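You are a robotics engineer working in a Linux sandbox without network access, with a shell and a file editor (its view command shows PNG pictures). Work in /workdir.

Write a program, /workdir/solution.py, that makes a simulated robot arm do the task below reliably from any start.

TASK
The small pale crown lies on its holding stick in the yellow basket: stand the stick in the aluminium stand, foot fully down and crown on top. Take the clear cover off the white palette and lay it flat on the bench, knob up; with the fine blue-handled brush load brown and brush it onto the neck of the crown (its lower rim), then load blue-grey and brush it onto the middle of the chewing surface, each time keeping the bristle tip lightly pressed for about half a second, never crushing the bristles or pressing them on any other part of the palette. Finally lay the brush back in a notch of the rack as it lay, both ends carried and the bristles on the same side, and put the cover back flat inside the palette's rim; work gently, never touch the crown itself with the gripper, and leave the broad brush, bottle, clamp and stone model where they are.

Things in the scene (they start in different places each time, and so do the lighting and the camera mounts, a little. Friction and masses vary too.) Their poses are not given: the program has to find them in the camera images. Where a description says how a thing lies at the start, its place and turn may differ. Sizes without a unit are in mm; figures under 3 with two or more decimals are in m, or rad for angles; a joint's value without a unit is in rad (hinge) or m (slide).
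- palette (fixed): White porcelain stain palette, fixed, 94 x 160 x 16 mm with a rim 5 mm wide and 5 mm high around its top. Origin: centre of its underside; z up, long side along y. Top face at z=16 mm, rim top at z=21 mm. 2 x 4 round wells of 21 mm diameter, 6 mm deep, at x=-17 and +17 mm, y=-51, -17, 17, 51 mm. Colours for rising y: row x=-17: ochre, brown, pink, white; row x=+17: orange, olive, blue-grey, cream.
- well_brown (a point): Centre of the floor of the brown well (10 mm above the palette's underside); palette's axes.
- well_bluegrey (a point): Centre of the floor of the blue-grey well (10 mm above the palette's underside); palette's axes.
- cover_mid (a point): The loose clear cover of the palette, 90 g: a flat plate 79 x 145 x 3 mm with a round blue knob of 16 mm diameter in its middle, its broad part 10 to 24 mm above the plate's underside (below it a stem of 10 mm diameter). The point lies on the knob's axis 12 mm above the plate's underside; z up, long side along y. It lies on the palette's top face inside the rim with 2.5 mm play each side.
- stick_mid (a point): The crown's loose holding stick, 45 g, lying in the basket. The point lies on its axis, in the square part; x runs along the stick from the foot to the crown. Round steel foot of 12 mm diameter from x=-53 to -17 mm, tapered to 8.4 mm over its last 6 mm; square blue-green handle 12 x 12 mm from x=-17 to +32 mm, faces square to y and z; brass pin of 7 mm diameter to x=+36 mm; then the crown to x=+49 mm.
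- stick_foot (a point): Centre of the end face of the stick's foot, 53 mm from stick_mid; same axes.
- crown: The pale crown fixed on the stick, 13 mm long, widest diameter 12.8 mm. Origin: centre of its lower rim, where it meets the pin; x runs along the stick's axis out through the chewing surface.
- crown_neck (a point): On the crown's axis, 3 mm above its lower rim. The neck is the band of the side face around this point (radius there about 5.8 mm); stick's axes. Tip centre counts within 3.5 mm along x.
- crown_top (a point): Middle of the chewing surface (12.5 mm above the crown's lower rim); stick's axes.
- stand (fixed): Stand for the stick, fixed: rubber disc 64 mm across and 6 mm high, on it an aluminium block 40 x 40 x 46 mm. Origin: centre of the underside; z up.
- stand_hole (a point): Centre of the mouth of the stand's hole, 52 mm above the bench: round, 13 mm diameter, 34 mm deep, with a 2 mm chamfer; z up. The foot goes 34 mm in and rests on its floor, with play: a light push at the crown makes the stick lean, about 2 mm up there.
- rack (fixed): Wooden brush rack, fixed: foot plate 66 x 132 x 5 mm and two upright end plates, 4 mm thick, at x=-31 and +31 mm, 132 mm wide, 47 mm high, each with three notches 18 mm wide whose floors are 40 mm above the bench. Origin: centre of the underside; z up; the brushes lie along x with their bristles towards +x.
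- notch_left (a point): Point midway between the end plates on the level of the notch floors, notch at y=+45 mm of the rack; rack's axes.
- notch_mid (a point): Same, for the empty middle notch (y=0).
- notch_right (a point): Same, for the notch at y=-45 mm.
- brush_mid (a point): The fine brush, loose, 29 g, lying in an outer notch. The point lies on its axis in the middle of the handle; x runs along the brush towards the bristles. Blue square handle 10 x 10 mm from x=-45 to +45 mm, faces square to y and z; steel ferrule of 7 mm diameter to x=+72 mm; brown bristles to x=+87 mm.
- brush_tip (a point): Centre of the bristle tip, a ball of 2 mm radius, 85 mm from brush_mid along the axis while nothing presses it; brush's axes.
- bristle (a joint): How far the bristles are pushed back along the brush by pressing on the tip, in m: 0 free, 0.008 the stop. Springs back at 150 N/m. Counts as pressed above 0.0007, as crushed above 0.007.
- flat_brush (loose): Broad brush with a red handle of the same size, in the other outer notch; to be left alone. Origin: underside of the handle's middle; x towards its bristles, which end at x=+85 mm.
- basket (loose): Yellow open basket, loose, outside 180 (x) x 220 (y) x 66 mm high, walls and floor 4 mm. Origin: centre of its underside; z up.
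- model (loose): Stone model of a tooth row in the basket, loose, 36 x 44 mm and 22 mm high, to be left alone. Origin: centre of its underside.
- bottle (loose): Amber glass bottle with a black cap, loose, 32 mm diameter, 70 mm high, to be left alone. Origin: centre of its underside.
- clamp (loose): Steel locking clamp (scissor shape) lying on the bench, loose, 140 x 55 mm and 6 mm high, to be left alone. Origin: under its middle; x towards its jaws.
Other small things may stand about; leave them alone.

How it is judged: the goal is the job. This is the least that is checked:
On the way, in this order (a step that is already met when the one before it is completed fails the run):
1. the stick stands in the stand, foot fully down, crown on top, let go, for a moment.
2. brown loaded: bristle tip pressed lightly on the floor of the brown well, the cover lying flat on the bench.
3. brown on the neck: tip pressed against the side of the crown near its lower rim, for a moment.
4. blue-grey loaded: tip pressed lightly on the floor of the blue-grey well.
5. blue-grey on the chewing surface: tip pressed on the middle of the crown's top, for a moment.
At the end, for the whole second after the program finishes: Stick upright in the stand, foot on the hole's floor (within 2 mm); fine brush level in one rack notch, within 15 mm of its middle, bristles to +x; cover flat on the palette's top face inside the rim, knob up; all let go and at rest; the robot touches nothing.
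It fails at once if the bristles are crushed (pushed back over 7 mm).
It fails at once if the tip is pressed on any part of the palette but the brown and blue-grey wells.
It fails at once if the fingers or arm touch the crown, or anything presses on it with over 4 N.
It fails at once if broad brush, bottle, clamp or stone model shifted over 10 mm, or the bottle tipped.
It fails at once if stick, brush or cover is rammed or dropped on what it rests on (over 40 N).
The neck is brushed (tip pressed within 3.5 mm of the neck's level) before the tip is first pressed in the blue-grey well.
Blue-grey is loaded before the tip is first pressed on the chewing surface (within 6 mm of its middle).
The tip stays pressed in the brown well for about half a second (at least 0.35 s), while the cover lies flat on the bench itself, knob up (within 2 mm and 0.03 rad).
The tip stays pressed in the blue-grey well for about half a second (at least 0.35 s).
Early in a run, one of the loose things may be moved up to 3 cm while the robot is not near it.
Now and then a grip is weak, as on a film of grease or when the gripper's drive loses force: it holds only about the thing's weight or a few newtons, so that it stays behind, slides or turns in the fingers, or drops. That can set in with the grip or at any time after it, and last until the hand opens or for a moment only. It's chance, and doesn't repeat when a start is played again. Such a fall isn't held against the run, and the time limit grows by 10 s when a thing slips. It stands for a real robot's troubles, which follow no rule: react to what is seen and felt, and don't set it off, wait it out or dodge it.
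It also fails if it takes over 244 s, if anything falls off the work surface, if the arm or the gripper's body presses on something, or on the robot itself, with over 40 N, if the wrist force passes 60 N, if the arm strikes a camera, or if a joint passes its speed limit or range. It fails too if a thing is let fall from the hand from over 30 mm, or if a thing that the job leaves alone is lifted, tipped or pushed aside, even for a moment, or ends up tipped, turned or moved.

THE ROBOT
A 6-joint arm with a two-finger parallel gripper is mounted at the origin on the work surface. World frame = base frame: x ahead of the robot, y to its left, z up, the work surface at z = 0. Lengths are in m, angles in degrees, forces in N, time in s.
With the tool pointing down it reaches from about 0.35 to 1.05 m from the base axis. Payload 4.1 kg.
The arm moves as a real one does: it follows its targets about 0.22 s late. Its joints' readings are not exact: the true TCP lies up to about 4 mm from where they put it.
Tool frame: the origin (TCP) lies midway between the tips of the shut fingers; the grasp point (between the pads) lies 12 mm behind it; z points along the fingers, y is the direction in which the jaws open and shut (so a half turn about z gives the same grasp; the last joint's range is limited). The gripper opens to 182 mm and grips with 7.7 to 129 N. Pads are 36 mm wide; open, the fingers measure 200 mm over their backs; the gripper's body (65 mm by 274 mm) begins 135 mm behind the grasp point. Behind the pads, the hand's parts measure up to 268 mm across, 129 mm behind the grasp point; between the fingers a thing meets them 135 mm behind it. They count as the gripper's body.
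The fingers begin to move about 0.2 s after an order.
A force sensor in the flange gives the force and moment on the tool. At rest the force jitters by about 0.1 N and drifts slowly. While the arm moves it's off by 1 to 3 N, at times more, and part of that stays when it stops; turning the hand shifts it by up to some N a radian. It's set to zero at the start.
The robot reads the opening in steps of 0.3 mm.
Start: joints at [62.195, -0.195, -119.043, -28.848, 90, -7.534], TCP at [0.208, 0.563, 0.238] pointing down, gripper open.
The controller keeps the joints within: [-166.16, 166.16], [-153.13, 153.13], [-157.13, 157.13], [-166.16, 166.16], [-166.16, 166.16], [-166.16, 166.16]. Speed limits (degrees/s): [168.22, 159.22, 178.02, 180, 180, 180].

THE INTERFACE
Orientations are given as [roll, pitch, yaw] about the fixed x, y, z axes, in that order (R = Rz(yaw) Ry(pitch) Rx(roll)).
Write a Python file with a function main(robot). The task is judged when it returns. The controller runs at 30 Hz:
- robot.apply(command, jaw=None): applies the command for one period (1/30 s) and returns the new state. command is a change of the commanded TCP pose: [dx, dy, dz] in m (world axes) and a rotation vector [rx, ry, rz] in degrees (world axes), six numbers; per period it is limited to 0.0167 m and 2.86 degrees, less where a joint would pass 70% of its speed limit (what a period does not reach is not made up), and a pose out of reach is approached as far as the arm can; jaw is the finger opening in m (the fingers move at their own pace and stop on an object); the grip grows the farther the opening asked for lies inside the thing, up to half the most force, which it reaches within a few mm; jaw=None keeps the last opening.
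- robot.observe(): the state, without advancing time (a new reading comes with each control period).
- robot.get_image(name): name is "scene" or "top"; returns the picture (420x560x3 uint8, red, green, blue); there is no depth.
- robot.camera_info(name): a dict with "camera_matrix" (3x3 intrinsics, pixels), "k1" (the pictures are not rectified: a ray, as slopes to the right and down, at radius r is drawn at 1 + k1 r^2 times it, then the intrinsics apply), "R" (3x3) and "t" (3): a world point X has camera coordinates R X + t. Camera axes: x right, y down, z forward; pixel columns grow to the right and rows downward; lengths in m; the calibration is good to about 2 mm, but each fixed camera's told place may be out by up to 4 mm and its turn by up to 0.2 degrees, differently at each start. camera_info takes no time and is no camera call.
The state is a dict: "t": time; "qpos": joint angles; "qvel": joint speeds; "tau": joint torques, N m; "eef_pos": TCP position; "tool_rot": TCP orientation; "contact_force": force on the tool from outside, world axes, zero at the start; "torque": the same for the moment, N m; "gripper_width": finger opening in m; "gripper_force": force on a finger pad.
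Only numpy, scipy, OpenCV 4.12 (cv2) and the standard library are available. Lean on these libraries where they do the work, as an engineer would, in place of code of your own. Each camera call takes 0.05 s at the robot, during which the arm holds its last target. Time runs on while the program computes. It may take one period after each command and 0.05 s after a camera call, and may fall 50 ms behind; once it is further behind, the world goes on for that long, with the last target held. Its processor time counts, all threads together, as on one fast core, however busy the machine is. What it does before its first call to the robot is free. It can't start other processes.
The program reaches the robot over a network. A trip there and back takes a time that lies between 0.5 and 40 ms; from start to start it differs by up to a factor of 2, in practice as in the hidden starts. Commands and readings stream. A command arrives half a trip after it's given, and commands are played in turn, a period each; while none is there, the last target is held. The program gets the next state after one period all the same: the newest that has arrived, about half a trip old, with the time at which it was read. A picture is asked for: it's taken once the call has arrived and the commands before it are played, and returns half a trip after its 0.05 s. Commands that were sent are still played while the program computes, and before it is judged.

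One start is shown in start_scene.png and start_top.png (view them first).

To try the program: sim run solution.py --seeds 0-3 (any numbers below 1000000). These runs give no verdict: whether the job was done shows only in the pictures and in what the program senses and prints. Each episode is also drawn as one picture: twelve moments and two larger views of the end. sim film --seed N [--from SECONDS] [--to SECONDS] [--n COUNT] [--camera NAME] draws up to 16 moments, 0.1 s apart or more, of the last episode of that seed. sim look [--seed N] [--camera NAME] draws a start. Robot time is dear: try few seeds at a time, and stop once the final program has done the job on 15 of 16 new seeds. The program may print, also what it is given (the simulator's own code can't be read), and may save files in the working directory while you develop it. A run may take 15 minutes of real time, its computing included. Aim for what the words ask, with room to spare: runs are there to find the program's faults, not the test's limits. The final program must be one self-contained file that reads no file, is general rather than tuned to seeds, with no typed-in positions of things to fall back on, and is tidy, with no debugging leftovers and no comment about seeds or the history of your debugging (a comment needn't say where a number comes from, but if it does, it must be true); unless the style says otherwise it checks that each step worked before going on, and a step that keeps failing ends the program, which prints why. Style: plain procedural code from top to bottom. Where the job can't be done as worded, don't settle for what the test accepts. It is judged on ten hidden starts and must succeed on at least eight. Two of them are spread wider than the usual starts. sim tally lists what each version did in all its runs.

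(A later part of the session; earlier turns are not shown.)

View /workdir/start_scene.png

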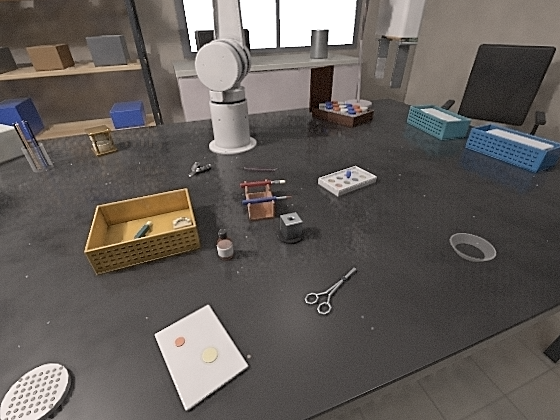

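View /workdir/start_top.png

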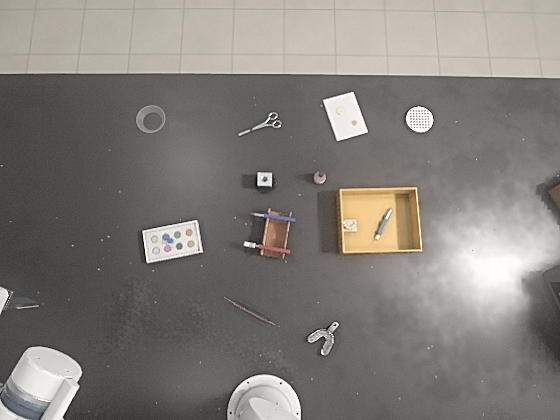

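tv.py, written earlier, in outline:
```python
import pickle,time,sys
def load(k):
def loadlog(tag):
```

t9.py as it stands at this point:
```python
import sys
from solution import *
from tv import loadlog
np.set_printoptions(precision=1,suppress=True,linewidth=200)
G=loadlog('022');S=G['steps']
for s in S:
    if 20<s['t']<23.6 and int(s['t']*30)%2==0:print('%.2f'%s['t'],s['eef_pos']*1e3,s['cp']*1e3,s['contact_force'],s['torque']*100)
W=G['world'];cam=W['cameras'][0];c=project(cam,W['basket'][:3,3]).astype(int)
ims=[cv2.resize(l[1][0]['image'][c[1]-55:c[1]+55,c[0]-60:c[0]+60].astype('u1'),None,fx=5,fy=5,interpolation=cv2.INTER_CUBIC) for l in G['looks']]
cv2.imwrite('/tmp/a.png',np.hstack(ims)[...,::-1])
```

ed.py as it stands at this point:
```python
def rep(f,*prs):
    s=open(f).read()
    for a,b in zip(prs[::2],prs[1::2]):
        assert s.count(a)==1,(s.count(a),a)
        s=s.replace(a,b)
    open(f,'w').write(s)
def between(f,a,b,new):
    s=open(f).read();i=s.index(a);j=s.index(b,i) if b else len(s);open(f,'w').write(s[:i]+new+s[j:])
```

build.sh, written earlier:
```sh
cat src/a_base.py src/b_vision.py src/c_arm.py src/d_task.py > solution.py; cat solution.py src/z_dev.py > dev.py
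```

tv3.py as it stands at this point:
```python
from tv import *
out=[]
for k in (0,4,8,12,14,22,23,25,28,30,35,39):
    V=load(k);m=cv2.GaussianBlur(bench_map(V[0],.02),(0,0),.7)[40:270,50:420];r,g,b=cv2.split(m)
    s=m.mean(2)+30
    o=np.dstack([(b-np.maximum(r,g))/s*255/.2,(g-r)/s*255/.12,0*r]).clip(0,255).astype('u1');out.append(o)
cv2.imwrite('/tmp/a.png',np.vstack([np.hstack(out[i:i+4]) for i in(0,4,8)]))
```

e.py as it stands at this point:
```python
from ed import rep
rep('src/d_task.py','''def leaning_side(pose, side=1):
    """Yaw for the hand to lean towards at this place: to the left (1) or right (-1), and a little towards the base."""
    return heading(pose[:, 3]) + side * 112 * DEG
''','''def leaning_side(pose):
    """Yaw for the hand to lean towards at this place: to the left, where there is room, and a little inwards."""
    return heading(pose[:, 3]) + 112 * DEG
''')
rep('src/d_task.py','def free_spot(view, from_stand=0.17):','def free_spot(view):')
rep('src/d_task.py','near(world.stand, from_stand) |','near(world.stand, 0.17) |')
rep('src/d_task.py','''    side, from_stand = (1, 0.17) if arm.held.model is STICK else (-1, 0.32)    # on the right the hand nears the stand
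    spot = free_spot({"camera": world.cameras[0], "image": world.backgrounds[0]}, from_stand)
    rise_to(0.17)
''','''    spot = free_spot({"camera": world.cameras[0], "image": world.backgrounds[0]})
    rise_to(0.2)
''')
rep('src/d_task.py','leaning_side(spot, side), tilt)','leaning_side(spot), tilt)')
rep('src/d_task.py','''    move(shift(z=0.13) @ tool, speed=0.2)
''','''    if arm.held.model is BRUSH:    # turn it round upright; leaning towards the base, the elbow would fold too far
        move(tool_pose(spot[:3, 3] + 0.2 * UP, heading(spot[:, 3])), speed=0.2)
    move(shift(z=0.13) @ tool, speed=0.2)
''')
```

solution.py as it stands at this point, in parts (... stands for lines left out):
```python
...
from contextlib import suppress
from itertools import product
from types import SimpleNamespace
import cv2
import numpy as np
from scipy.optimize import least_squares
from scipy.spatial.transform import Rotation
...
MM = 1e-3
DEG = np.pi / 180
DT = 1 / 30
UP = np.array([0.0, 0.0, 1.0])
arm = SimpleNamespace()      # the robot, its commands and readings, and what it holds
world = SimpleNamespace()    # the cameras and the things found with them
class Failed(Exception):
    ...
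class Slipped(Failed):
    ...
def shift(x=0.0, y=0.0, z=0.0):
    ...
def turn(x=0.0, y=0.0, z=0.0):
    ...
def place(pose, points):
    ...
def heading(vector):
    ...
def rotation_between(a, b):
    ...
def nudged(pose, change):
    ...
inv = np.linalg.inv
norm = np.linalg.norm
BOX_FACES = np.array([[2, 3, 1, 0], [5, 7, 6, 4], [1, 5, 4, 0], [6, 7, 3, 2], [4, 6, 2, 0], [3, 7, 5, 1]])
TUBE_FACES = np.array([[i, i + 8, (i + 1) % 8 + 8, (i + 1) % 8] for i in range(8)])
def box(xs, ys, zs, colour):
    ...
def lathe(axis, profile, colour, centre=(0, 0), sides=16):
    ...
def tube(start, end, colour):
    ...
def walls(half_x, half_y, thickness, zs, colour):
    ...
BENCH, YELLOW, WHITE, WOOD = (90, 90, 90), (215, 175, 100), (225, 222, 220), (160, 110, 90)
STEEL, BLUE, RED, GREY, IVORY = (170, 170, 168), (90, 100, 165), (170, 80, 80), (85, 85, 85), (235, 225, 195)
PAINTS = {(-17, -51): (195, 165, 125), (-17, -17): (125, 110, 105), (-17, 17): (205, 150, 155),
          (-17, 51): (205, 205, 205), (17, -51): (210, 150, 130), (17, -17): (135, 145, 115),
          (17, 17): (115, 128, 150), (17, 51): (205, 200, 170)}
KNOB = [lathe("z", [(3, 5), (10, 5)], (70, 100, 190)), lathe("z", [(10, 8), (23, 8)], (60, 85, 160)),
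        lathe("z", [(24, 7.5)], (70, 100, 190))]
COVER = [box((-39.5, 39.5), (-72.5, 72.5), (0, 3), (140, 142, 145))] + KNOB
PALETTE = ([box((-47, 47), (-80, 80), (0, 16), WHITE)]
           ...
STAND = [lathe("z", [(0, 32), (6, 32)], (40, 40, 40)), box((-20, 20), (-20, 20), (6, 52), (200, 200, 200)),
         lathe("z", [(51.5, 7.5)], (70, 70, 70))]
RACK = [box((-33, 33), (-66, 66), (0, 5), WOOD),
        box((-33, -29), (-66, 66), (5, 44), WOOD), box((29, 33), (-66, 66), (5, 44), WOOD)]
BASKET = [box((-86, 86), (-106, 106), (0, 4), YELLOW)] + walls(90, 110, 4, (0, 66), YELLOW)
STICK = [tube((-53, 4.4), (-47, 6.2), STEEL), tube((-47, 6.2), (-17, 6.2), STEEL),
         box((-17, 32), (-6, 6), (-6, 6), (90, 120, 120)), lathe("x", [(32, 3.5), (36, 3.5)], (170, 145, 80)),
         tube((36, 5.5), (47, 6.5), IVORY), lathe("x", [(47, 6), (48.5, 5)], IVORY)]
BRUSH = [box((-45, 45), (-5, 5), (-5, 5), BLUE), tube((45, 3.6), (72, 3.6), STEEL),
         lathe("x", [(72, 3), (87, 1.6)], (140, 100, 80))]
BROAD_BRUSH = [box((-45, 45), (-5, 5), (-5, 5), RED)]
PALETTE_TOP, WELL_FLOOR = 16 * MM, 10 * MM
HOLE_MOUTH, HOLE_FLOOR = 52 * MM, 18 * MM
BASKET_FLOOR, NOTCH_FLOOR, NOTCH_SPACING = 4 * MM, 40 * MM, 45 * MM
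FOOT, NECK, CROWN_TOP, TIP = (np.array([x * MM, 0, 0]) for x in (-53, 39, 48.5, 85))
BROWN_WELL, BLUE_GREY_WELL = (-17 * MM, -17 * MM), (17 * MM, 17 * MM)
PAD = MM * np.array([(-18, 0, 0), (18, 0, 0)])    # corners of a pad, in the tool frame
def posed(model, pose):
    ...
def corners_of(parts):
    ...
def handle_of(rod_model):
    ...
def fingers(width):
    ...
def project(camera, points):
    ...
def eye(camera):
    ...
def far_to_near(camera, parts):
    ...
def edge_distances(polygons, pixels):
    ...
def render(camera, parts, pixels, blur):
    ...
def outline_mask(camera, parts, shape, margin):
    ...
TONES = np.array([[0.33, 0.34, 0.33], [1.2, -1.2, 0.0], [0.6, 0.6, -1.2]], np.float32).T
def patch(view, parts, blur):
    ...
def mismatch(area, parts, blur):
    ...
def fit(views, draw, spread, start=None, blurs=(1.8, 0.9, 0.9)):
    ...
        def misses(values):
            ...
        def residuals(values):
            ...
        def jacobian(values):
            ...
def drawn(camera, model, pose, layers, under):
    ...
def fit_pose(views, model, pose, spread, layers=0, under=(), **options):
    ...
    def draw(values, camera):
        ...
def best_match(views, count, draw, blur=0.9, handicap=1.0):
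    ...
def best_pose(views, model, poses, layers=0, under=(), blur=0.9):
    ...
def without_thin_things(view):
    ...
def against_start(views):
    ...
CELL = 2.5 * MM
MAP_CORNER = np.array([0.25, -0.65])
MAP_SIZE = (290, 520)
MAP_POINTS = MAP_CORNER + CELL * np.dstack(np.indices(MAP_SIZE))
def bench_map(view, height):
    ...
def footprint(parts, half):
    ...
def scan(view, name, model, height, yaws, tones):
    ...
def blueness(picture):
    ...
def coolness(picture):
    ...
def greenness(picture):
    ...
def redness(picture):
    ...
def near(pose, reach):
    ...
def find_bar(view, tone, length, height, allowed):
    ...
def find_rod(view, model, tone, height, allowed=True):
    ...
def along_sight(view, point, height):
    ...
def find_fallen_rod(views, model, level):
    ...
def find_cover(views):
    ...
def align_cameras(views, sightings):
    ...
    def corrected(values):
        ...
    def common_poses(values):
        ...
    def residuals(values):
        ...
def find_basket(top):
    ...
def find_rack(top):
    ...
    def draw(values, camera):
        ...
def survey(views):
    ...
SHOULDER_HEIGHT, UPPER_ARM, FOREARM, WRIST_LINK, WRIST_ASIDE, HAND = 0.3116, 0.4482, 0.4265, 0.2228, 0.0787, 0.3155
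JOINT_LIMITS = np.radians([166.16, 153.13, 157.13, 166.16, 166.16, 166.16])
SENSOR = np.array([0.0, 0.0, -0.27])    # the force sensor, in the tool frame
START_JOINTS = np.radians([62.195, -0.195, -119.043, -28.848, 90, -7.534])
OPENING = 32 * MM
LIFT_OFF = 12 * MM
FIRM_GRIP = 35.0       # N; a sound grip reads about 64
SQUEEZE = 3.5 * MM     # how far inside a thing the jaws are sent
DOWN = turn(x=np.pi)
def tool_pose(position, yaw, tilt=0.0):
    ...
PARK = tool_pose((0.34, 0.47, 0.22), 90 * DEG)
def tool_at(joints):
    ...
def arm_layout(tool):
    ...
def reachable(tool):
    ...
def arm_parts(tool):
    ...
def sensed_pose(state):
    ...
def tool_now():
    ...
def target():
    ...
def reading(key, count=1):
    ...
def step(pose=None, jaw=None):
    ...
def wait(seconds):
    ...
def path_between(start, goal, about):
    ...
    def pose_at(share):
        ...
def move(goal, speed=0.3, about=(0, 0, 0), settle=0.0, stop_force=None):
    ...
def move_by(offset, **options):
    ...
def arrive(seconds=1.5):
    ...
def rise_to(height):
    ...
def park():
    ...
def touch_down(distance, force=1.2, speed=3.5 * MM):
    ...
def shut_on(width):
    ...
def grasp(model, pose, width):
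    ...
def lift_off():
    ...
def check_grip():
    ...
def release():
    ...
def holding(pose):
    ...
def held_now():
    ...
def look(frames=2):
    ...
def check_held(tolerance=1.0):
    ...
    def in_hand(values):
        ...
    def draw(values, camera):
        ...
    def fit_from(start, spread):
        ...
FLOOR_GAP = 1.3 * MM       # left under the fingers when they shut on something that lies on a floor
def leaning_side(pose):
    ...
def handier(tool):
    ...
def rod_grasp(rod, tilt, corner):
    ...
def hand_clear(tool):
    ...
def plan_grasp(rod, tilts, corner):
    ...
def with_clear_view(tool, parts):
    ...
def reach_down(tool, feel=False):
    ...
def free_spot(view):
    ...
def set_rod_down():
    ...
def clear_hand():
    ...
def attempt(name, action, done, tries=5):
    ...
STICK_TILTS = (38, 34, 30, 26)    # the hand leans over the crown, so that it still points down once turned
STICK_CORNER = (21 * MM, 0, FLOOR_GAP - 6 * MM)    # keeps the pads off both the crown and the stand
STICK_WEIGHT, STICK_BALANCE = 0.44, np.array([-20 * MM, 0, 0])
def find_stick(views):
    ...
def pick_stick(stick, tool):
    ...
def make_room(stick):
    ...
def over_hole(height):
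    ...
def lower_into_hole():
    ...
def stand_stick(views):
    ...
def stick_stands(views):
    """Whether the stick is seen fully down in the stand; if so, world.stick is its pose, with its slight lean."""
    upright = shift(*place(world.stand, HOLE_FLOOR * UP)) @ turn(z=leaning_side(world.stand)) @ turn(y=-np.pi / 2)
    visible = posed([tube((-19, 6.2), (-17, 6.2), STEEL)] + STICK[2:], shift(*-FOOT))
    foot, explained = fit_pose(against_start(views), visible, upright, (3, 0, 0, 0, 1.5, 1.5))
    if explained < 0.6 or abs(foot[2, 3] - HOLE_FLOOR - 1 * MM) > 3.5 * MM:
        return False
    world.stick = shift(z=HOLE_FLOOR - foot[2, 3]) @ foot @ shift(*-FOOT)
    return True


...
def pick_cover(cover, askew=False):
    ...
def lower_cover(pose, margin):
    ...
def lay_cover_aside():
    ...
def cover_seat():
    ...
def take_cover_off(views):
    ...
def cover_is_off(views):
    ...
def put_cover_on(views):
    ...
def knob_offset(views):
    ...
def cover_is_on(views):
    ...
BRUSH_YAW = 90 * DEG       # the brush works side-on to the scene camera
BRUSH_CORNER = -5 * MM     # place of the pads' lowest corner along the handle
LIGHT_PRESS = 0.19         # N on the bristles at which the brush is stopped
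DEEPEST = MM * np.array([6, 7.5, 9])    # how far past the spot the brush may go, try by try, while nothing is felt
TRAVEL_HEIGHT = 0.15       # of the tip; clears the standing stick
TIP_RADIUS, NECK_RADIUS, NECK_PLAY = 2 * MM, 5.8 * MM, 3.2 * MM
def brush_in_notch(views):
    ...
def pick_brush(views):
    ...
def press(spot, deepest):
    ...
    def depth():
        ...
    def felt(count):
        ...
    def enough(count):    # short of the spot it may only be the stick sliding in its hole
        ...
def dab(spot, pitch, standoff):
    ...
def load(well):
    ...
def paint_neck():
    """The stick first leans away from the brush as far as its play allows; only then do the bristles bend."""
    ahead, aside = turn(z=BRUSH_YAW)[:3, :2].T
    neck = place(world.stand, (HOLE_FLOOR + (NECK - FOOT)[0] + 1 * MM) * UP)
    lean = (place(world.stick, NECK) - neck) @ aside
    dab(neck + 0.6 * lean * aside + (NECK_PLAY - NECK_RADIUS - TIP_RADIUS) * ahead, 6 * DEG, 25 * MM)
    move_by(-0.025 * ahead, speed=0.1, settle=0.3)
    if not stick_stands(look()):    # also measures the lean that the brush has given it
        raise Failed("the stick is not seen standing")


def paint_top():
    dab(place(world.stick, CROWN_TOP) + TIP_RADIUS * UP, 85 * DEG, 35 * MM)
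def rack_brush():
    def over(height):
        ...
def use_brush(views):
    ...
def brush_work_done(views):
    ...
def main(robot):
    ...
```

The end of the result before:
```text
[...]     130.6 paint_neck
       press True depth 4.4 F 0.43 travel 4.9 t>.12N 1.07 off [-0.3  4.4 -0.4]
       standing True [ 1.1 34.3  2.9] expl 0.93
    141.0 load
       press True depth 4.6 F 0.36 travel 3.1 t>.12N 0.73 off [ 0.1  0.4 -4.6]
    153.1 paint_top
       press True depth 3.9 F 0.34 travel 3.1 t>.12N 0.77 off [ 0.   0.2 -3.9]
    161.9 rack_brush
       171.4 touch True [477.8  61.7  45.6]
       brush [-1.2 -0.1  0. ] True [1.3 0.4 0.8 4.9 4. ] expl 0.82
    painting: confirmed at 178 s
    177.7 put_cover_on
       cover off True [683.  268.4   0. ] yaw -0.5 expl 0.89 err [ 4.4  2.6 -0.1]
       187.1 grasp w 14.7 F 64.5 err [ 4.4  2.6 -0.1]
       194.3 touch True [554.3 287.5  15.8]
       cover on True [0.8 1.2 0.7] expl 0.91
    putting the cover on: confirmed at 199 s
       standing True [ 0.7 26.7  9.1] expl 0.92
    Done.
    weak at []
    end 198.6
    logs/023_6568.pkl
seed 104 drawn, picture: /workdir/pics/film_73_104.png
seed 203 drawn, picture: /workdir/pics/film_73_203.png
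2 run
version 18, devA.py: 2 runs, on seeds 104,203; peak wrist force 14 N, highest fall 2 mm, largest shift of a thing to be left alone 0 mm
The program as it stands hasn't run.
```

```bash
cd /workdir && cat > t9.py <<'EOF'
import sys
from solution import *
from tv import loadlog
np.set_printoptions(precision=1,suppress=True,linewidth=200)
G=loadlog('023');S=G['steps']
for i,s in enumerate(S):
    if 103<s['t']<115.6 and i%6==0:print('%.2f'%s['t'],s['eef_pos']*1e3,s['cp']*1e3,s['contact_force'],'%.1f %.1f'%(s['gripper_width']*1e3,s['gripper_force']))
for t,n,r,_ in G['fits']:
    if 78<t<165:print(round(t,1),n,r[0]*1e3,round(r[1],2))
EOF
python3 t9.py
```

```text
103.02 [429.  310.6  16.3] [429.  310.6  15.6] [-0.4  1.1  0.5] 31.9 0.0
103.22 [429.  310.6  15.6] [429.  310.6  14.9] [-0.8  1.1  0.4] 31.9 0.0
103.42 [429.2 310.3  15.1] [429.  310.6  14.2] [-0.4  1.6  0.3] 31.9 0.0
103.62 [429.2 310.3  14.4] [429.  310.6  13.5] [-0.6  1.7  0.7] 31.9 0.0
103.82 [429.2 310.3  13.7] [429.  310.6  12.8] [-0.4  1.4 -0.1] 31.9 0.0
104.02 [429.2 310.3  13. ] [429.  310.6  12.1] [-0.4  1.6  0.3] 31.9 0.0
104.22 [429.2 310.3  12.3] [429.  310.6  11.4] [-0.6  1.5  0.3] 31.9 0.0
104.42 [429.2 310.3  11.6] [429.  310.6  10.7] [-0.5  1.5  0.3] 31.9 0.0
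104.62 [429.2 310.3  10.9] [429.  310.6  10. ] [-0.2  1.3  0.4] 31.9 0.0
104.82 [429.2 310.3  10.2] [429.  310.6   9.3] [-0.6  1.1  0.5] 31.9 0.2
105.02 [429.3 310.4   9.9] [429.  310.6  12.8] [-3.8 -0.2  8.1] 31.9 3.8
105.22 [429.8 310.9  11.6] [429.  310.6  20.3] [-0.9  1.  -0.5] 31.9 0.0
105.42 [432.2 313.3  20.7] [429.  310.6  20.3] [-0.6  2.3  0.5] 31.9 0.0
105.62 [431.2 312.2  21.6] [429.  310.6  20.3] [-0.4  1.8 -0.4] 31.9 0.0
105.82 [429.6 310.7  20.4] [429.  310.6  18.8] [-0.5  1.6  0. ] 31.9 0.0
106.02 [429.2 310.9  20.1] [429.  310.6  15.2] [-0.2  1.4  0.9] 31.9 0.0
106.22 [428.1 309.9  15.8] [429.  310.6  12. ] [-0.4  1.6  0.1] 31.9 0.0
106.42 [426.9 308.6  11.2] [429.  310.6  11.3] [-0.7  1.4 -0.1] 31.9 0.0
106.62 [426.8 308.5  10.2] [429.  310.6  11.3] [-0.8  1.5  1.5] 31.9 0.6
106.82 [428.2 310.   11. ] [429.  310.6  11.3] [-0.6  1.4 -0.4] 31.9 0.0
107.02 [428.7 310.5  11.2] [429.  310.6  11.3] [-0.8  1.7  0.1] 31.9 0.0
107.22 [428.8 310.6  11.2] [429.  310.6  11.3] [-0.6  1.5 -0.2] 30.6 0.0
107.42 [428.9 310.6  11.2] [429.  310.6  11.3] [-0.5  1.6  0.2] 25.5 0.0
107.62 [428.9 310.6  11.2] [429.  310.6  11.3] [-0.5  1.3 -0.1] 20.7 0.0
107.82 [428.9 310.6  11.2] [429.  310.6  11.3] [-0.9  1.4 -0.1] 18.2 0.0
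108.02 [428.9 310.6  11.2] [429.  310.6  11.3] [-0.4  1.3 -0.4] 16.6 0.0
108.22 [428.9 310.7  11.3] [429.  310.6  11.3] [-0.6  1.2 -0. ] 15.0 0.0
108.42 [428.9 310.7  11.3] [429.  310.6  11.3] [-0.6  1.6  0. ] 13.4 0.0
108.62 [428.9 310.7  11.3] [429.  310.6  11.3] [-1.1  1.3  0. ] 11.8 0.0
108.82 [428.9 310.6  11.3] [429.  310.6  11.3] [-0.6  1.   0.3] 10.2 0.1
109.02 [428.9 310.7  11.3] [429.  310.6  11.3] [-0.   1.4  0.2] 9.3 33.4
109.22 [428.9 310.7  11.3] [429.  310.6  11.3] [-0.7  1.4  0.2] 9.9 1.5
109.42 [428.9 310.7  11.3] [429.  310.6  11.3] [-0.5  1.3  0. ] 9.9 0.8
109.62 [428.9 310.7  11.3] [429.  310.6  11.3] [-0.9  1.4 -0. ] 9.9 0.8
109.82 [428.9 310.7  11.3] [429.  310.6  11.3] [-0.7  1.3  0.2] 15.3 0.0
110.02 [428.9 310.7  11.2] [429.  310.6  11.3] [-0.7  1.2 -0.1] 31.6 0.0
110.22 [428.9 310.6  11.2] [429.  310.6  11.3] [-0.3  1.4  0.2] 31.9 0.0
110.42 [428.9 310.7  11.2] [429.  310.6  11.3] [-0.6  1.2 -0. ] 29.7 0.0
110.62 [428.9 310.7  11.3] [429.  310.6  11.3] [-0.6  1.2  0. ] 24.9 0.0
110.82 [428.9 310.6  11.2] [429.  310.6  11.3] [-0.6  1.5  0.1] 20.1 0.0
111.02 [428.9 310.7  11.3] [429.  310.6  11.3] [-0.5  1.6  0. ] 17.9 0.0
111.22 [428.9 310.7  11.2] [429.  310.6  11.3] [-0.7  1.4 -0. ] 16.3 0.0
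111.42 [428.9 310.7  11.2] [429.  310.6  11.3] [-0.7  1.6 -0.1] 14.7 0.0
111.62 [428.9 310.6  11.3] [429.  310.6  11.3] [-0.6  1.4 -0.1] 13.1 0.0
111.82 [428.9 310.6  11.2] [429.  310.6  11.3] [-0.8  1.2  0.1] 11.5 0.0
112.02 [428.9 310.7  11.2] [429.  310.6  11.3] [-0.6  1.3 -0.1] 9.9 0.0
112.22 [428.9 310.7  11.3] [429.  310.6  11.3] [-0.7  1.4 -0.1] 9.3 39.5
112.42 [428.9 310.7  11.3] [429.  310.6  11.3] [-0.4  1.4  0. ] 8.9 64.5
112.62 [428.9 310.6  11.3] [429.  310.6  11.3] [-0.1  1.4  0.2] 8.9 64.5
112.82 [428.9 310.7  11.2] [429.  310.6  11.6] [-0.7  1.7  0.1] 8.9 64.5
113.02 [428.9 310.7  11.3] [429.  310.6  14. ] [-0.2  1.7  0.1] 8.9 64.5
113.22 [429.5 311.2  12.9] [429.  310.6  17.7] [-1.1  1.3 -0.5] 8.9 64.5
113.42 [430.7 312.4  18. ] [429.  310.6  21.2] [-0.5  1.5 -0.3] 8.9 64.5
113.62 [431.7 313.4  22.4] [429.  310.6  23.2] [-0.5  1.  -0. ] 8.9 64.5
113.82 [429.8 311.5  23.4] [429.  310.6  25.5] [-0.6  1.4 -0.7] 8.9 64.5
114.02 [428.9 310.6  25.1] [429.  310.6  36.2] [-0.6  1.6 -0.7] 8.9 64.5
114.22 [428.8 310.5  35.1] [429.  310.6  53.5] [-0.4  2.  -1. ] 8.9 64.5
114.42 [429.1 310.8  52. ] [429.  310.6  73.2] [-1.   1.  -0.9] 8.9 64.5
114.62 [429.2 311.   71.4] [429.  310.6  90.4] [-0.4  1.6 -0.7] 8.9 64.5
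114.82 [429.4 311.2  89.2] [429.  310.6 101.2] [-0.1  1.5 -0.2] 8.9 64.5
115.02 [428.9 310.6  99.8] [429.  310.6 103.3] [-1.   1.3 -0.5] 8.9 64.5
115.22 [428.3 310.  102.1] [429.  310.6 103.3] [-0.5  1.1 -0.7] 8.9 64.5
78.3 check_held [ 1.4 -3.6  1.1  5.9  1.2  8.4  0.3] 0.91
80.0 check_held [-1.4 -0.1 -1.   1.2 -0.2  0.7 -0.6] 0.92
95.4 brush_in_notch [-2.9  2.1 31. ] 0.68
95.4 brush_in_notch [ 0.3 -2.1 35.2] 0.83
95.4 brush_in_notch [-0.3  1.3 -3.8 34.5 17.5] 0.8
95.4 brush_in_notch [  1.3   0.3  -0.1 -43.8 -13. ] 0.88
115.3 check_held [  0.3   1.5  -0.4  -0.6   1.5 -16.1   0.8] 0.9
125.1 check_held [-0.6  1.2 -0.5  0.8 -1.6 14.5  0.6] 0.91
135.0 check_held [-1.3 -2.9  0.2  2.6  2.6 18.4  0.9] 0.88
141.0 stick_stands [ 1.1 34.3  2.9] 0.93
145.8 check_held [  1.3   1.4   0.3  -1.5  -2.  -20.8  -0.7] 0.91
145.8 check_held [  0.3   0.3   0.1  10.2  -2.7 -21.9  -0.3] 0.91
156.4 check_held [ 1.1  1.6  0.9 -0.5 -0.7  9.6  0.1] 0.9
```

```bash
cd /workdir && python3 -m pyflakes solution.py 2>/dev/null; sim run solution.py --seeds 300-303 | grep -v drawn; sim tally | tail -1
```

```text
seed 300: ran (195.47 s, 10.4 s of it while the program computed)
  peaks (forces smoothed over 0.04 s; joint_speed as a share of its limit): {'wrist_N': 10.36, 'joint_speed': 0.4}
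  printed:
    standing the stick: confirmed at 41 s
    taking the cover off: confirmed at 68 s
    painting: the grip has gone weak
    painting: confirmed at 173 s
    putting the cover on: confirmed at 194 s
    Done.
seed 301: ran (195.55 s, 11.36 s of it while the program computed)
  peaks (forces smoothed over 0.04 s; joint_speed as a share of its limit): {'wrist_N': 12.03, 'joint_speed': 0.4}
  printed:
    standing the stick: confirmed at 81 s
    taking the cover off: confirmed at 101 s
    painting: confirmed at 167 s
    putting the cover on: confirmed at 194 s
    Done.
seed 302: ran (156.97 s, 9.36 s of it while the program computed)
  peaks (forces smoothed over 0.04 s; joint_speed as a share of its limit): {'wrist_N': 7.3, 'joint_speed': 0.4}
  printed:
    standing the stick: confirmed at 43 s
    taking the cover off: confirmed at 65 s
    painting: confirmed at 132 s
    putting the cover on: confirmed at 155 s
    Done.
seed 303: ran (158.52 s, 10.26 s of it while the program computed)
  peaks (forces smoothed over 0.04 s; joint_speed as a share of its limit): {'wrist_N': 10.5, 'joint_speed': 0.4}
  printed:
    standing the stick: confirmed at 44 s
    taking the cover off: confirmed at 70 s
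    painting: confirmed at 137 s
    putting the cover on: confirmed at 157 s
    Done.
4 run
version 19, solution.py as it stands: 4 runs, on seeds 300-303; peak wrist force 12 N, highest fall 0 mm, largest shift of a thing to be left alone 0 mm
```

```bash
cd /workdir && sim run solution.py --seeds 304-307 | grep -v drawn; sim tally | tail -1; cat > ends.py <<'EOF'
import cv2,glob,os,sys,numpy as np
r=[]
for s in sys.argv[1:]:
    im=cv2.imread(sorted(glob.glob('pics/film_*_%s.png'%s),key=os.path.getmtime)[-1])
    a=np.hstack([im[675+130:675+340,130:470],im[675+140:675+350,720:1080]]);a=cv2.resize(a,None,fx=1.3,fy=1.3,interpolation=cv2.INTER_CUBIC);cv2.putText(a,s,(4,20),0,.7,(0,255,255),2);r.append(a)
cv2.imwrite('/tmp/a.png',np.vstack([np.hstack(r[i:i+2]) for i in range(0,len(r),2)]))
EOF
python3 ends.py 300 301 302 303 304 305 306 307
```

View /tmp/a.png

```text
seed 304: ran (152.3 s, 9.82 s of it while the program computed)
  peaks (forces smoothed over 0.04 s; joint_speed as a share of its limit): {'wrist_N': 8.99, 'joint_speed': 0.4}
  printed:
    standing the stick: confirmed at 43 s
    taking the cover off: confirmed at 63 s
    painting: confirmed at 130 s
    putting the cover on: confirmed at 150 s
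    Done.
seed 305: ran (157.95 s, 9.38 s of it while the program computed)
  peaks (forces smoothed over 0.04 s; joint_speed as a share of its limit): {'wrist_N': 9.58, 'joint_speed': 0.4}
  printed:
    standing the stick: confirmed at 48 s
    taking the cover off: confirmed at 69 s
    painting: confirmed at 136 s
    putting the cover on: confirmed at 156 s
    Done.
seed 306: ran (156.11 s, 9.55 s of it while the program computed)
  peaks (forces smoothed over 0.04 s; joint_speed as a share of its limit): {'wrist_N': 10.88, 'joint_speed': 0.4}
  printed:
    standing the stick: confirmed at 44 s
    taking the cover off: confirmed at 64 s
    painting: confirmed at 134 s
    putting the cover on: confirmed at 154 s
    Done.
seed 307: ran (156.66 s, 9.51 s of it while the program computed)
  peaks (forces smoothed over 0.04 s; joint_speed as a share of its limit): {'wrist_N': 9.69, 'joint_speed': 0.4}
  printed:
    standing the stick: confirmed at 46 s
    taking the cover off: confirmed at 66 s
    painting: confirmed at 134 s
    putting the cover on: confirmed at 155 s
    Done.
4 run
version 19, solution.py as it stands: 8 runs, on seeds 300-307; peak wrist force 12 N, highest fall 0 mm, largest shift of a thing to be left alone 0 mm
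```

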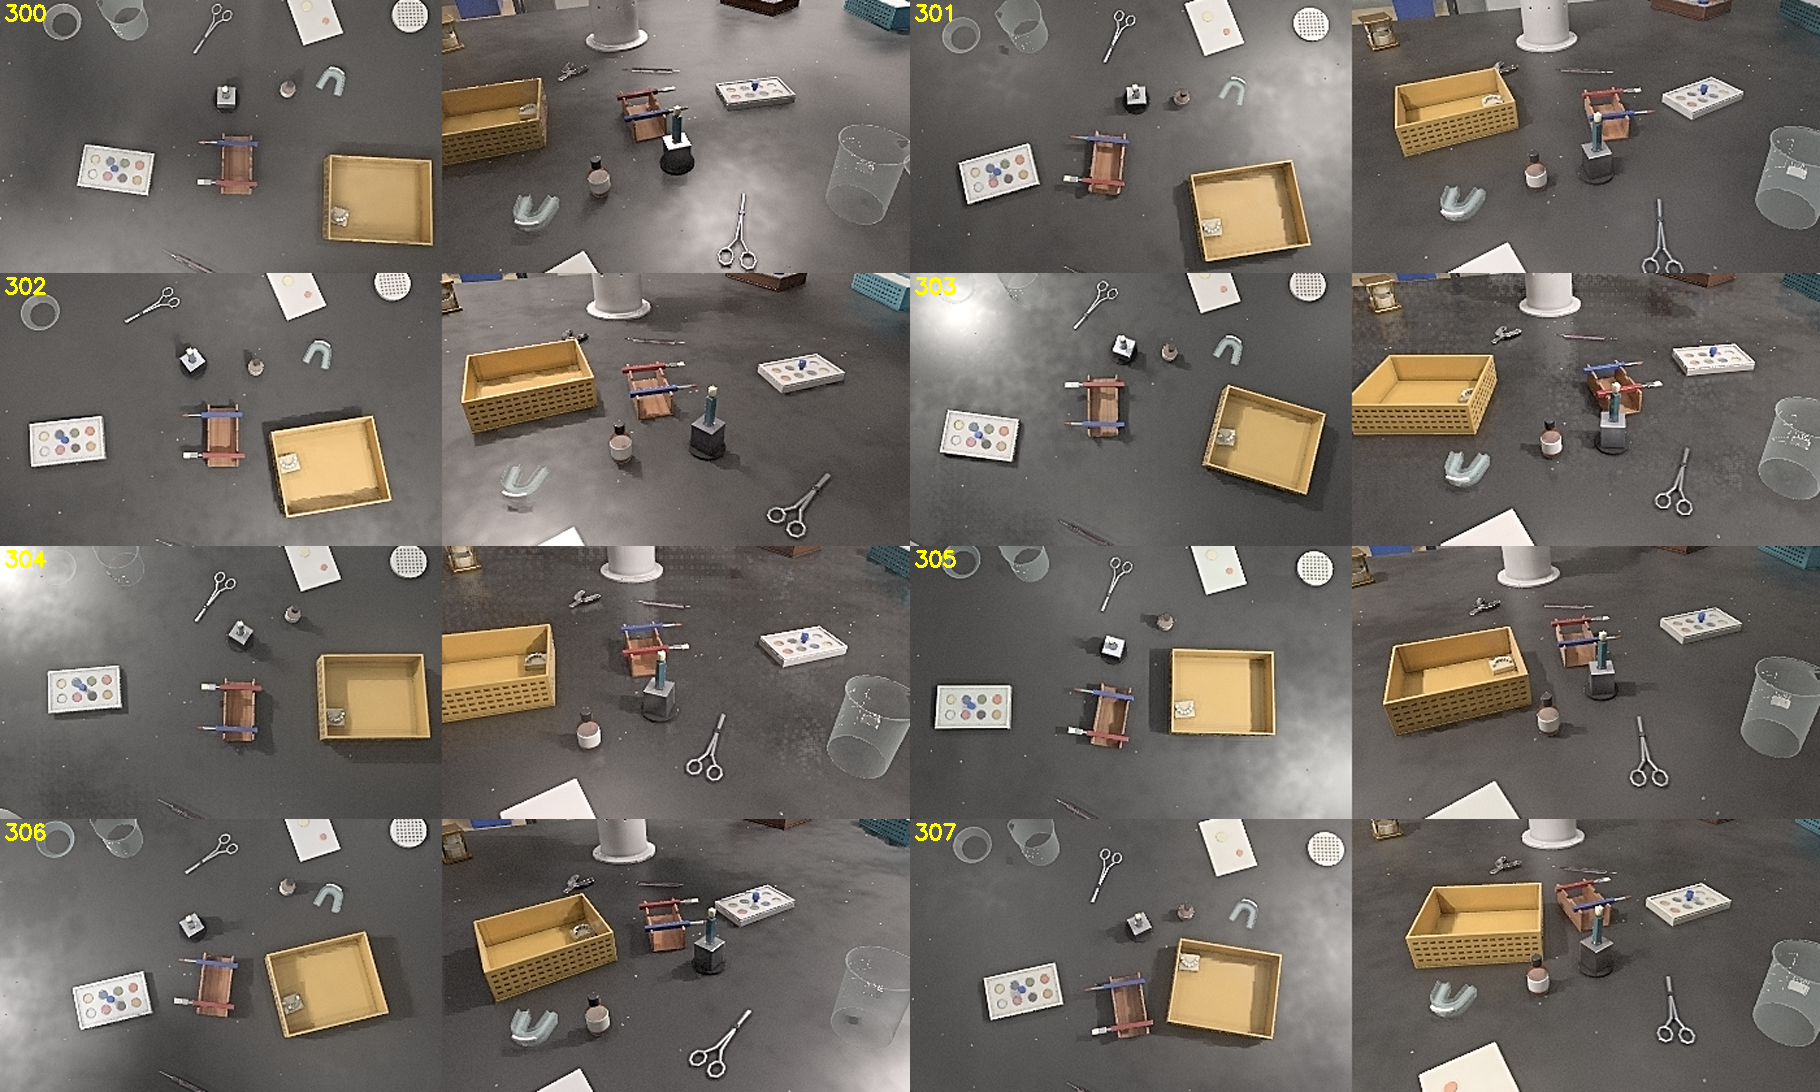

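```bash
cd /workdir && sim run solution.py --seeds 308-311 | grep -v drawn; sim tally | tail -1
```

```text
seed 308: ran (156.75 s, 9.54 s of it while the program computed)
  peaks (forces smoothed over 0.04 s; joint_speed as a share of its limit): {'wrist_N': 11.36, 'joint_speed': 0.4}
  printed:
    standing the stick: confirmed at 44 s
    taking the cover off: confirmed at 64 s
    painting: confirmed at 134 s
    putting the cover on: confirmed at 155 s
    Done.
seed 309: ran (198.4 s, 11.31 s of it while the program computed)
  peaks (forces smoothed over 0.04 s; joint_speed as a share of its limit): {'wrist_N': 10.19, 'joint_speed': 0.41}
  printed:
    standing the stick: confirmed at 45 s
    taking the cover off: confirmed at 67 s
    painting: the stick is not seen standing
    painting: confirmed at 176 s
    putting the cover on: confirmed at 196 s
    Done.
seed 310: ran (174.71 s, 9.6 s of it while the program computed)
  peaks (forces smoothed over 0.04 s; joint_speed as a share of its limit): {'wrist_N': 20.2, 'joint_speed': 0.4}
  printed:
    standing the stick: confirmed at 67 s
    taking the cover off: confirmed at 87 s
    painting: confirmed at 152 s
    putting the cover on: confirmed at 173 s
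    Done.
seed 311: ran (202.85 s, 11.16 s of it while the program computed)
  peaks (forces smoothed over 0.04 s; joint_speed as a share of its limit): {'wrist_N': 12.41, 'joint_speed': 0.41}
  printed:
    standing the stick: confirmed at 48 s
    taking the cover off: confirmed at 68 s
    painting: the grip has gone weak
    painting: confirmed at 180 s
    putting the cover on: confirmed at 201 s
    Done.
4 run
version 19, solution.py as it stands: 12 runs, on seeds 300-311; peak wrist force 20 N, highest fall 1 mm, largest shift of a thing to be left alone 0 mm
```

```bash
cd /workdir && sim film --seed 309 --from 95 --to 103 --n 4; sim film --seed 310 --from 24 --to 64 --n 16
```

```text
picture: /workdir/pics/part_7_309.png
picture: /workdir/pics/part_8_310.png
```

View /workdir/pics/part_7_309.png

View /workdir/pics/part_8_310.png

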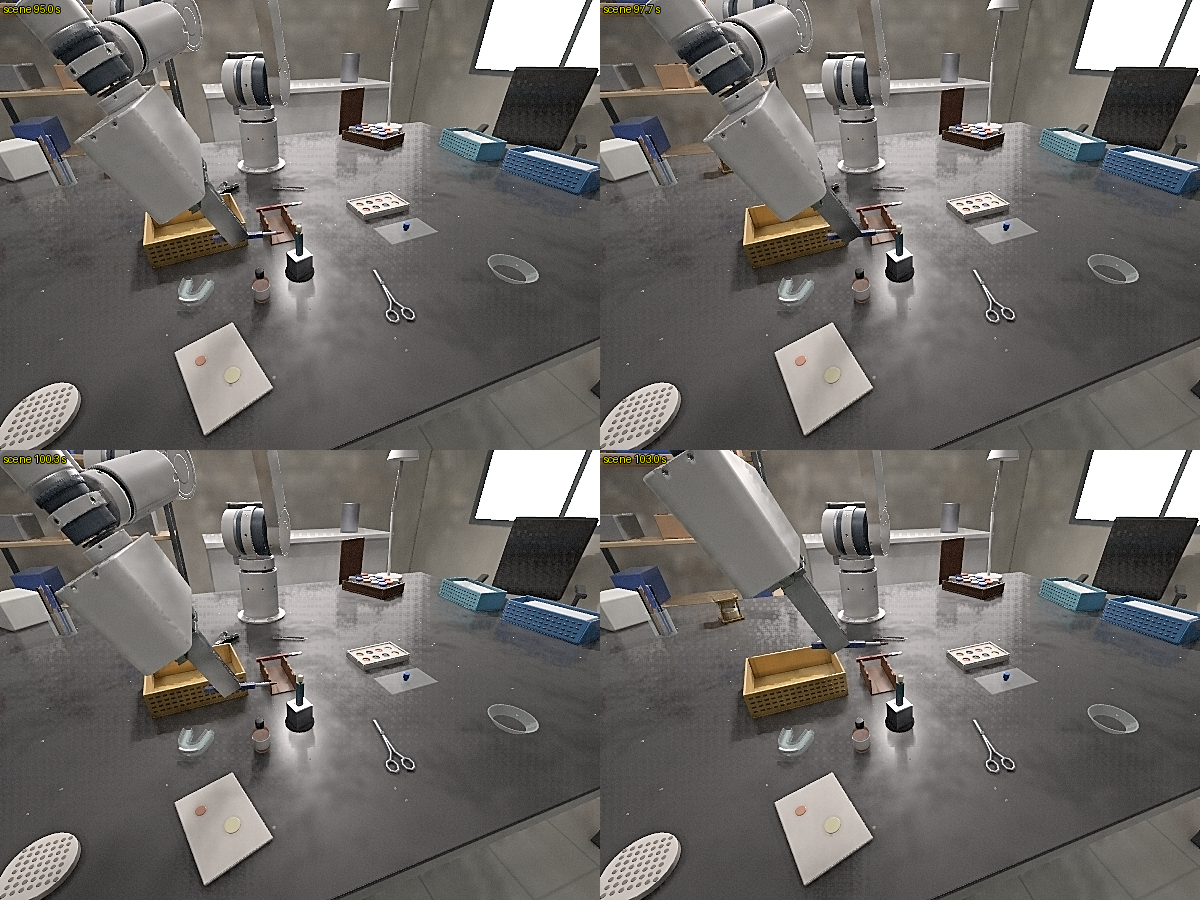

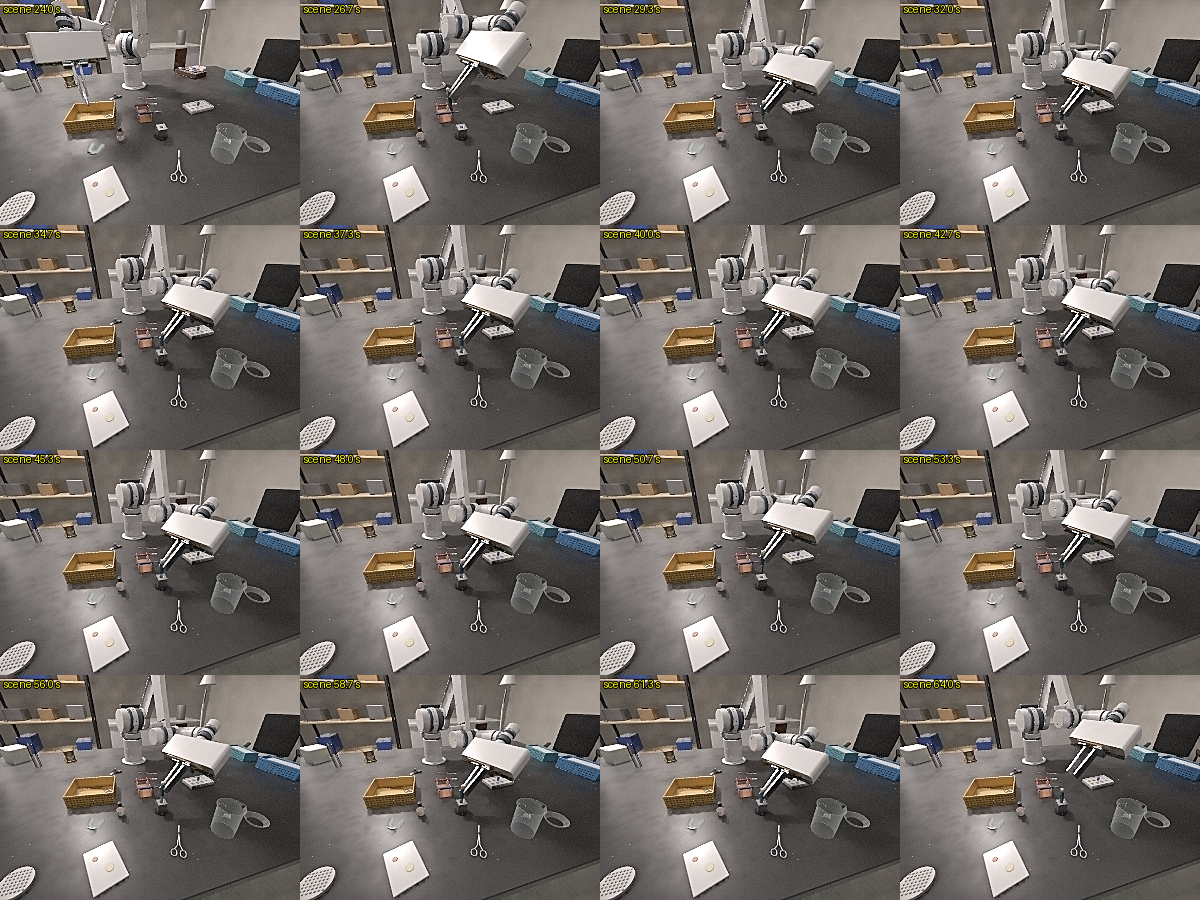

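```bash
cd /workdir && sim film --seed 309 --from 152 --to 162 --n 16
```

View /workdir/pics/part_9_309.png

```text
picture: /workdir/pics/part_9_309.png
```

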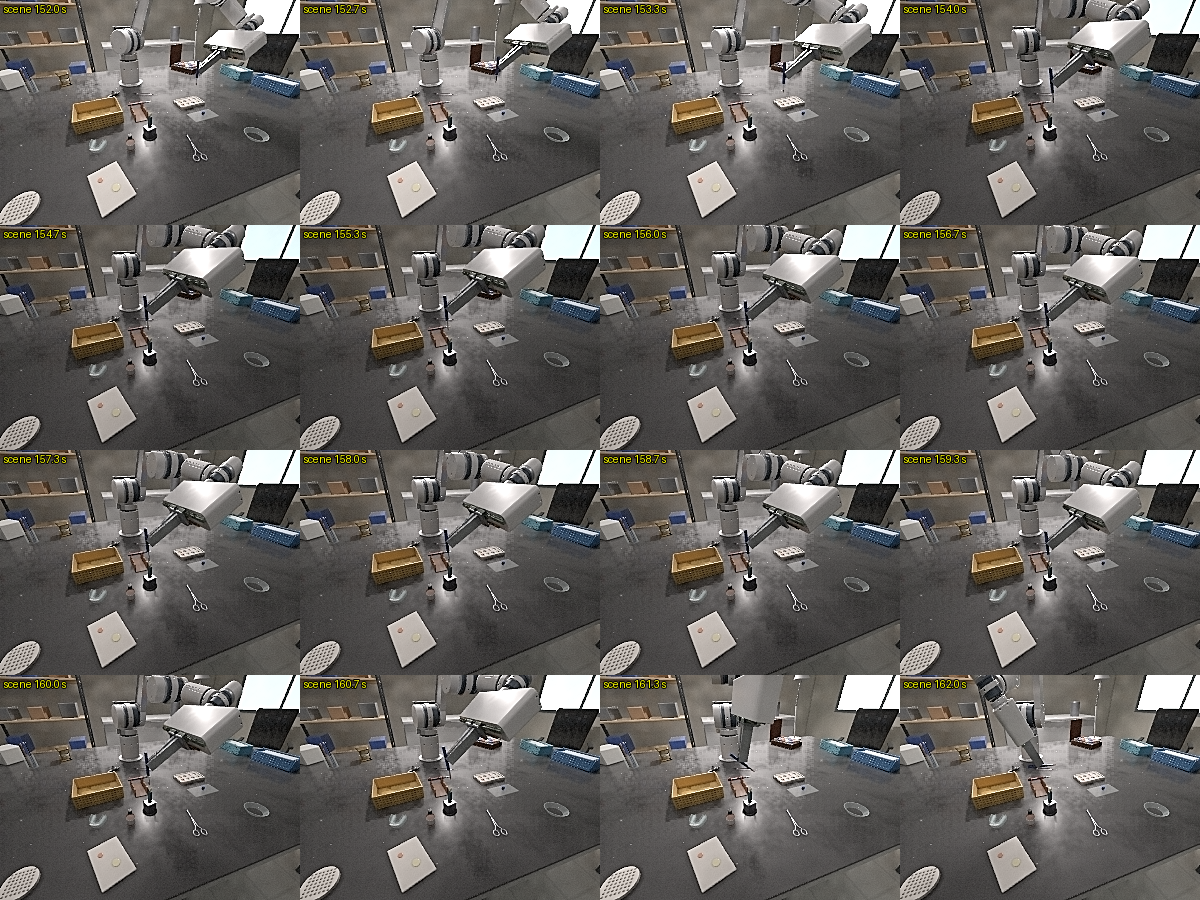

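```bash
cd /workdir && sim film --seed 309 --from 159.4 --to 160.0 --n 4; python3 -c "
import cv2,numpy as np
im=cv2.imread('pics/part_10_309.png');print(im.shape)
cv2.imwrite('/tmp/a.png',np.hstack([cv2.resize(im[y+185:y+265,x+280:x+320],None,fx=8,fy=8,interpolation=cv2.INTER_CUBIC) for y in(0,450) for x in(0,600)]))"
```

View /tmp/a.png

```text
picture: /workdir/pics/part_10_309.png
(900, 1200, 3)
```

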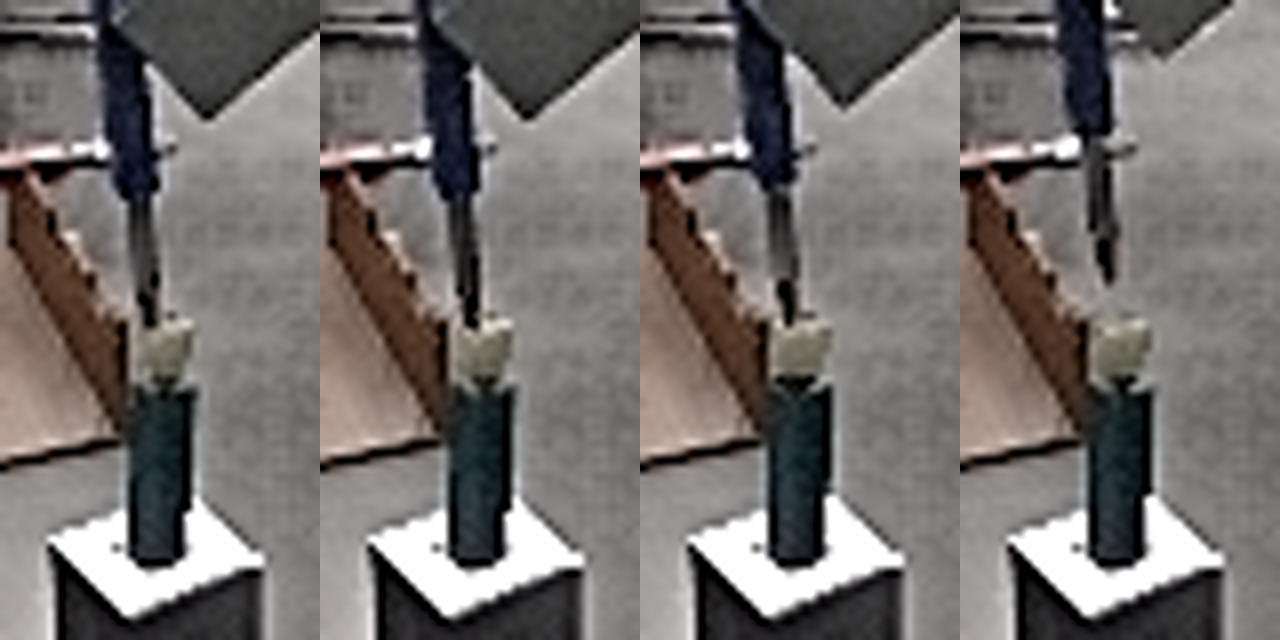

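```bash
cd /workdir && (cat dev.py; cat <<'EOF'
_ss=stick_stands
def stick_stands(v):_ss(v);return True
def paint_top():
    move_by(max(TRAVEL_HEIGHT - place(holding(np.eye(4))@np.eye(4)*0+target()@arm.held.pose, TIP)[2], 0) * UP, speed=0.2,settle=.3)
    stick_stands(look())
    park();stick_stands(look());raise ValueError
EOF
) > devA.py; sim run devA.py --seeds 309 | grep -E 'standing|logs|press'
```

```text
       standing True [ 2.1 -3.1 12. ] expl 0.93
    standing the stick: confirmed at 45 s
       press True depth 3.6 F 0.32 travel 3.3 t>.12N 0.70 off [ 0.5 -0.3 -3.6]
       press True depth 3.4 F 0.22 travel 5.7 t>.12N 1.20 off [-0.9  3.4 -0.3]
       standing False [ 4.6 27.8 17.8] expl 0.85
       press True depth 2.2 F 0.39 travel 2.7 t>.12N 0.63 off [ 0.2  0.  -2.3]
       standing True [ 3.9 26.8  8.2] expl 0.87
       standing True [ 3.1 23.1  5.5] expl 0.88
    logs/024_6934.pkl
```

```bash
cd /workdir && cat > e.py <<'EOF'
from ed import rep
rep('src/d_task.py','abs(foot[2, 3] - HOLE_FLOOR - 1 * MM) > 3.5 * MM','abs(foot[2, 3] - HOLE_FLOOR) > 7 * MM')
rep('src/d_task.py','''    """Whether the stick is seen fully down in the stand;''','''    """Whether the stick is seen down in the stand;''')
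rep('src/d_task.py','''    move_by(-0.025 * ahead, speed=0.1, settle=0.3)
    if not stick_stands(look()):    # also measures the lean that the brush has given it
        raise Failed("the stick is not seen standing")


def paint_top():
''','''    move_by(-0.025 * ahead, speed=0.1)


def paint_top():
    if not stick_stands(look()):    # also measures the lean that the stroke on the neck has given it
        raise Failed("the stick is not seen standing")
''')
EOF
python3 e.py && sh build.sh; awk 'length>120' solution.py; sim run solution.py --seeds 400-403 | grep -v drawn; sim tally | tail -1
```

```text
seed 400: ran (202.9 s, 12.38 s of it while the program computed)
  peaks (forces smoothed over 0.04 s; joint_speed as a share of its limit): {'wrist_N': 12.64, 'joint_speed': 0.42}
  printed:
    standing the stick: confirmed at 43 s
    taking the cover off: confirmed at 67 s
    painting: the brush missed the notch
    painting: confirmed at 181 s
    putting the cover on: confirmed at 201 s
    Done.
seed 401: ran (219.79 s, 11.88 s of it while the program computed)
  peaks (forces smoothed over 0.04 s; joint_speed as a share of its limit): {'wrist_N': 9.1, 'joint_speed': 0.4}
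  printed:
    standing the stick: confirmed at 83 s
    taking the cover off: confirmed at 103 s
    painting: confirmed at 170 s
    putting the cover on: the grip has gone weak
    putting the cover on: confirmed at 218 s
    Done.
seed 402: ran (175.72 s, 10.02 s of it while the program computed)
  peaks (forces smoothed over 0.04 s; joint_speed as a share of its limit): {'wrist_N': 13.27, 'joint_speed': 0.41}
  printed:
    standing the stick: confirmed at 45 s
    taking the cover off: confirmed at 65 s
    painting: confirmed at 128 s
    putting the cover on: the cover may have shifted in the hand
    putting the cover on: confirmed at 174 s
    Done.
seed 403: ran (177.52 s, 10.06 s of it while the program computed)
  peaks (forces smoothed over 0.04 s; joint_speed as a share of its limit): {'wrist_N': 10.31, 'joint_speed': 0.4}
  printed:
    standing the stick: confirmed at 46 s
    taking the cover off: confirmed at 66 s
    painting: confirmed at 130 s
    putting the cover on: the cover may have shifted in the hand
    putting the cover on: confirmed at 176 s
    Done.
4 run
version 21, solution.py as it stands: 4 runs, on seeds 400-403; peak wrist force 13 N, highest fall 2 mm, largest shift of a thing to be left alone 0 mm
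```

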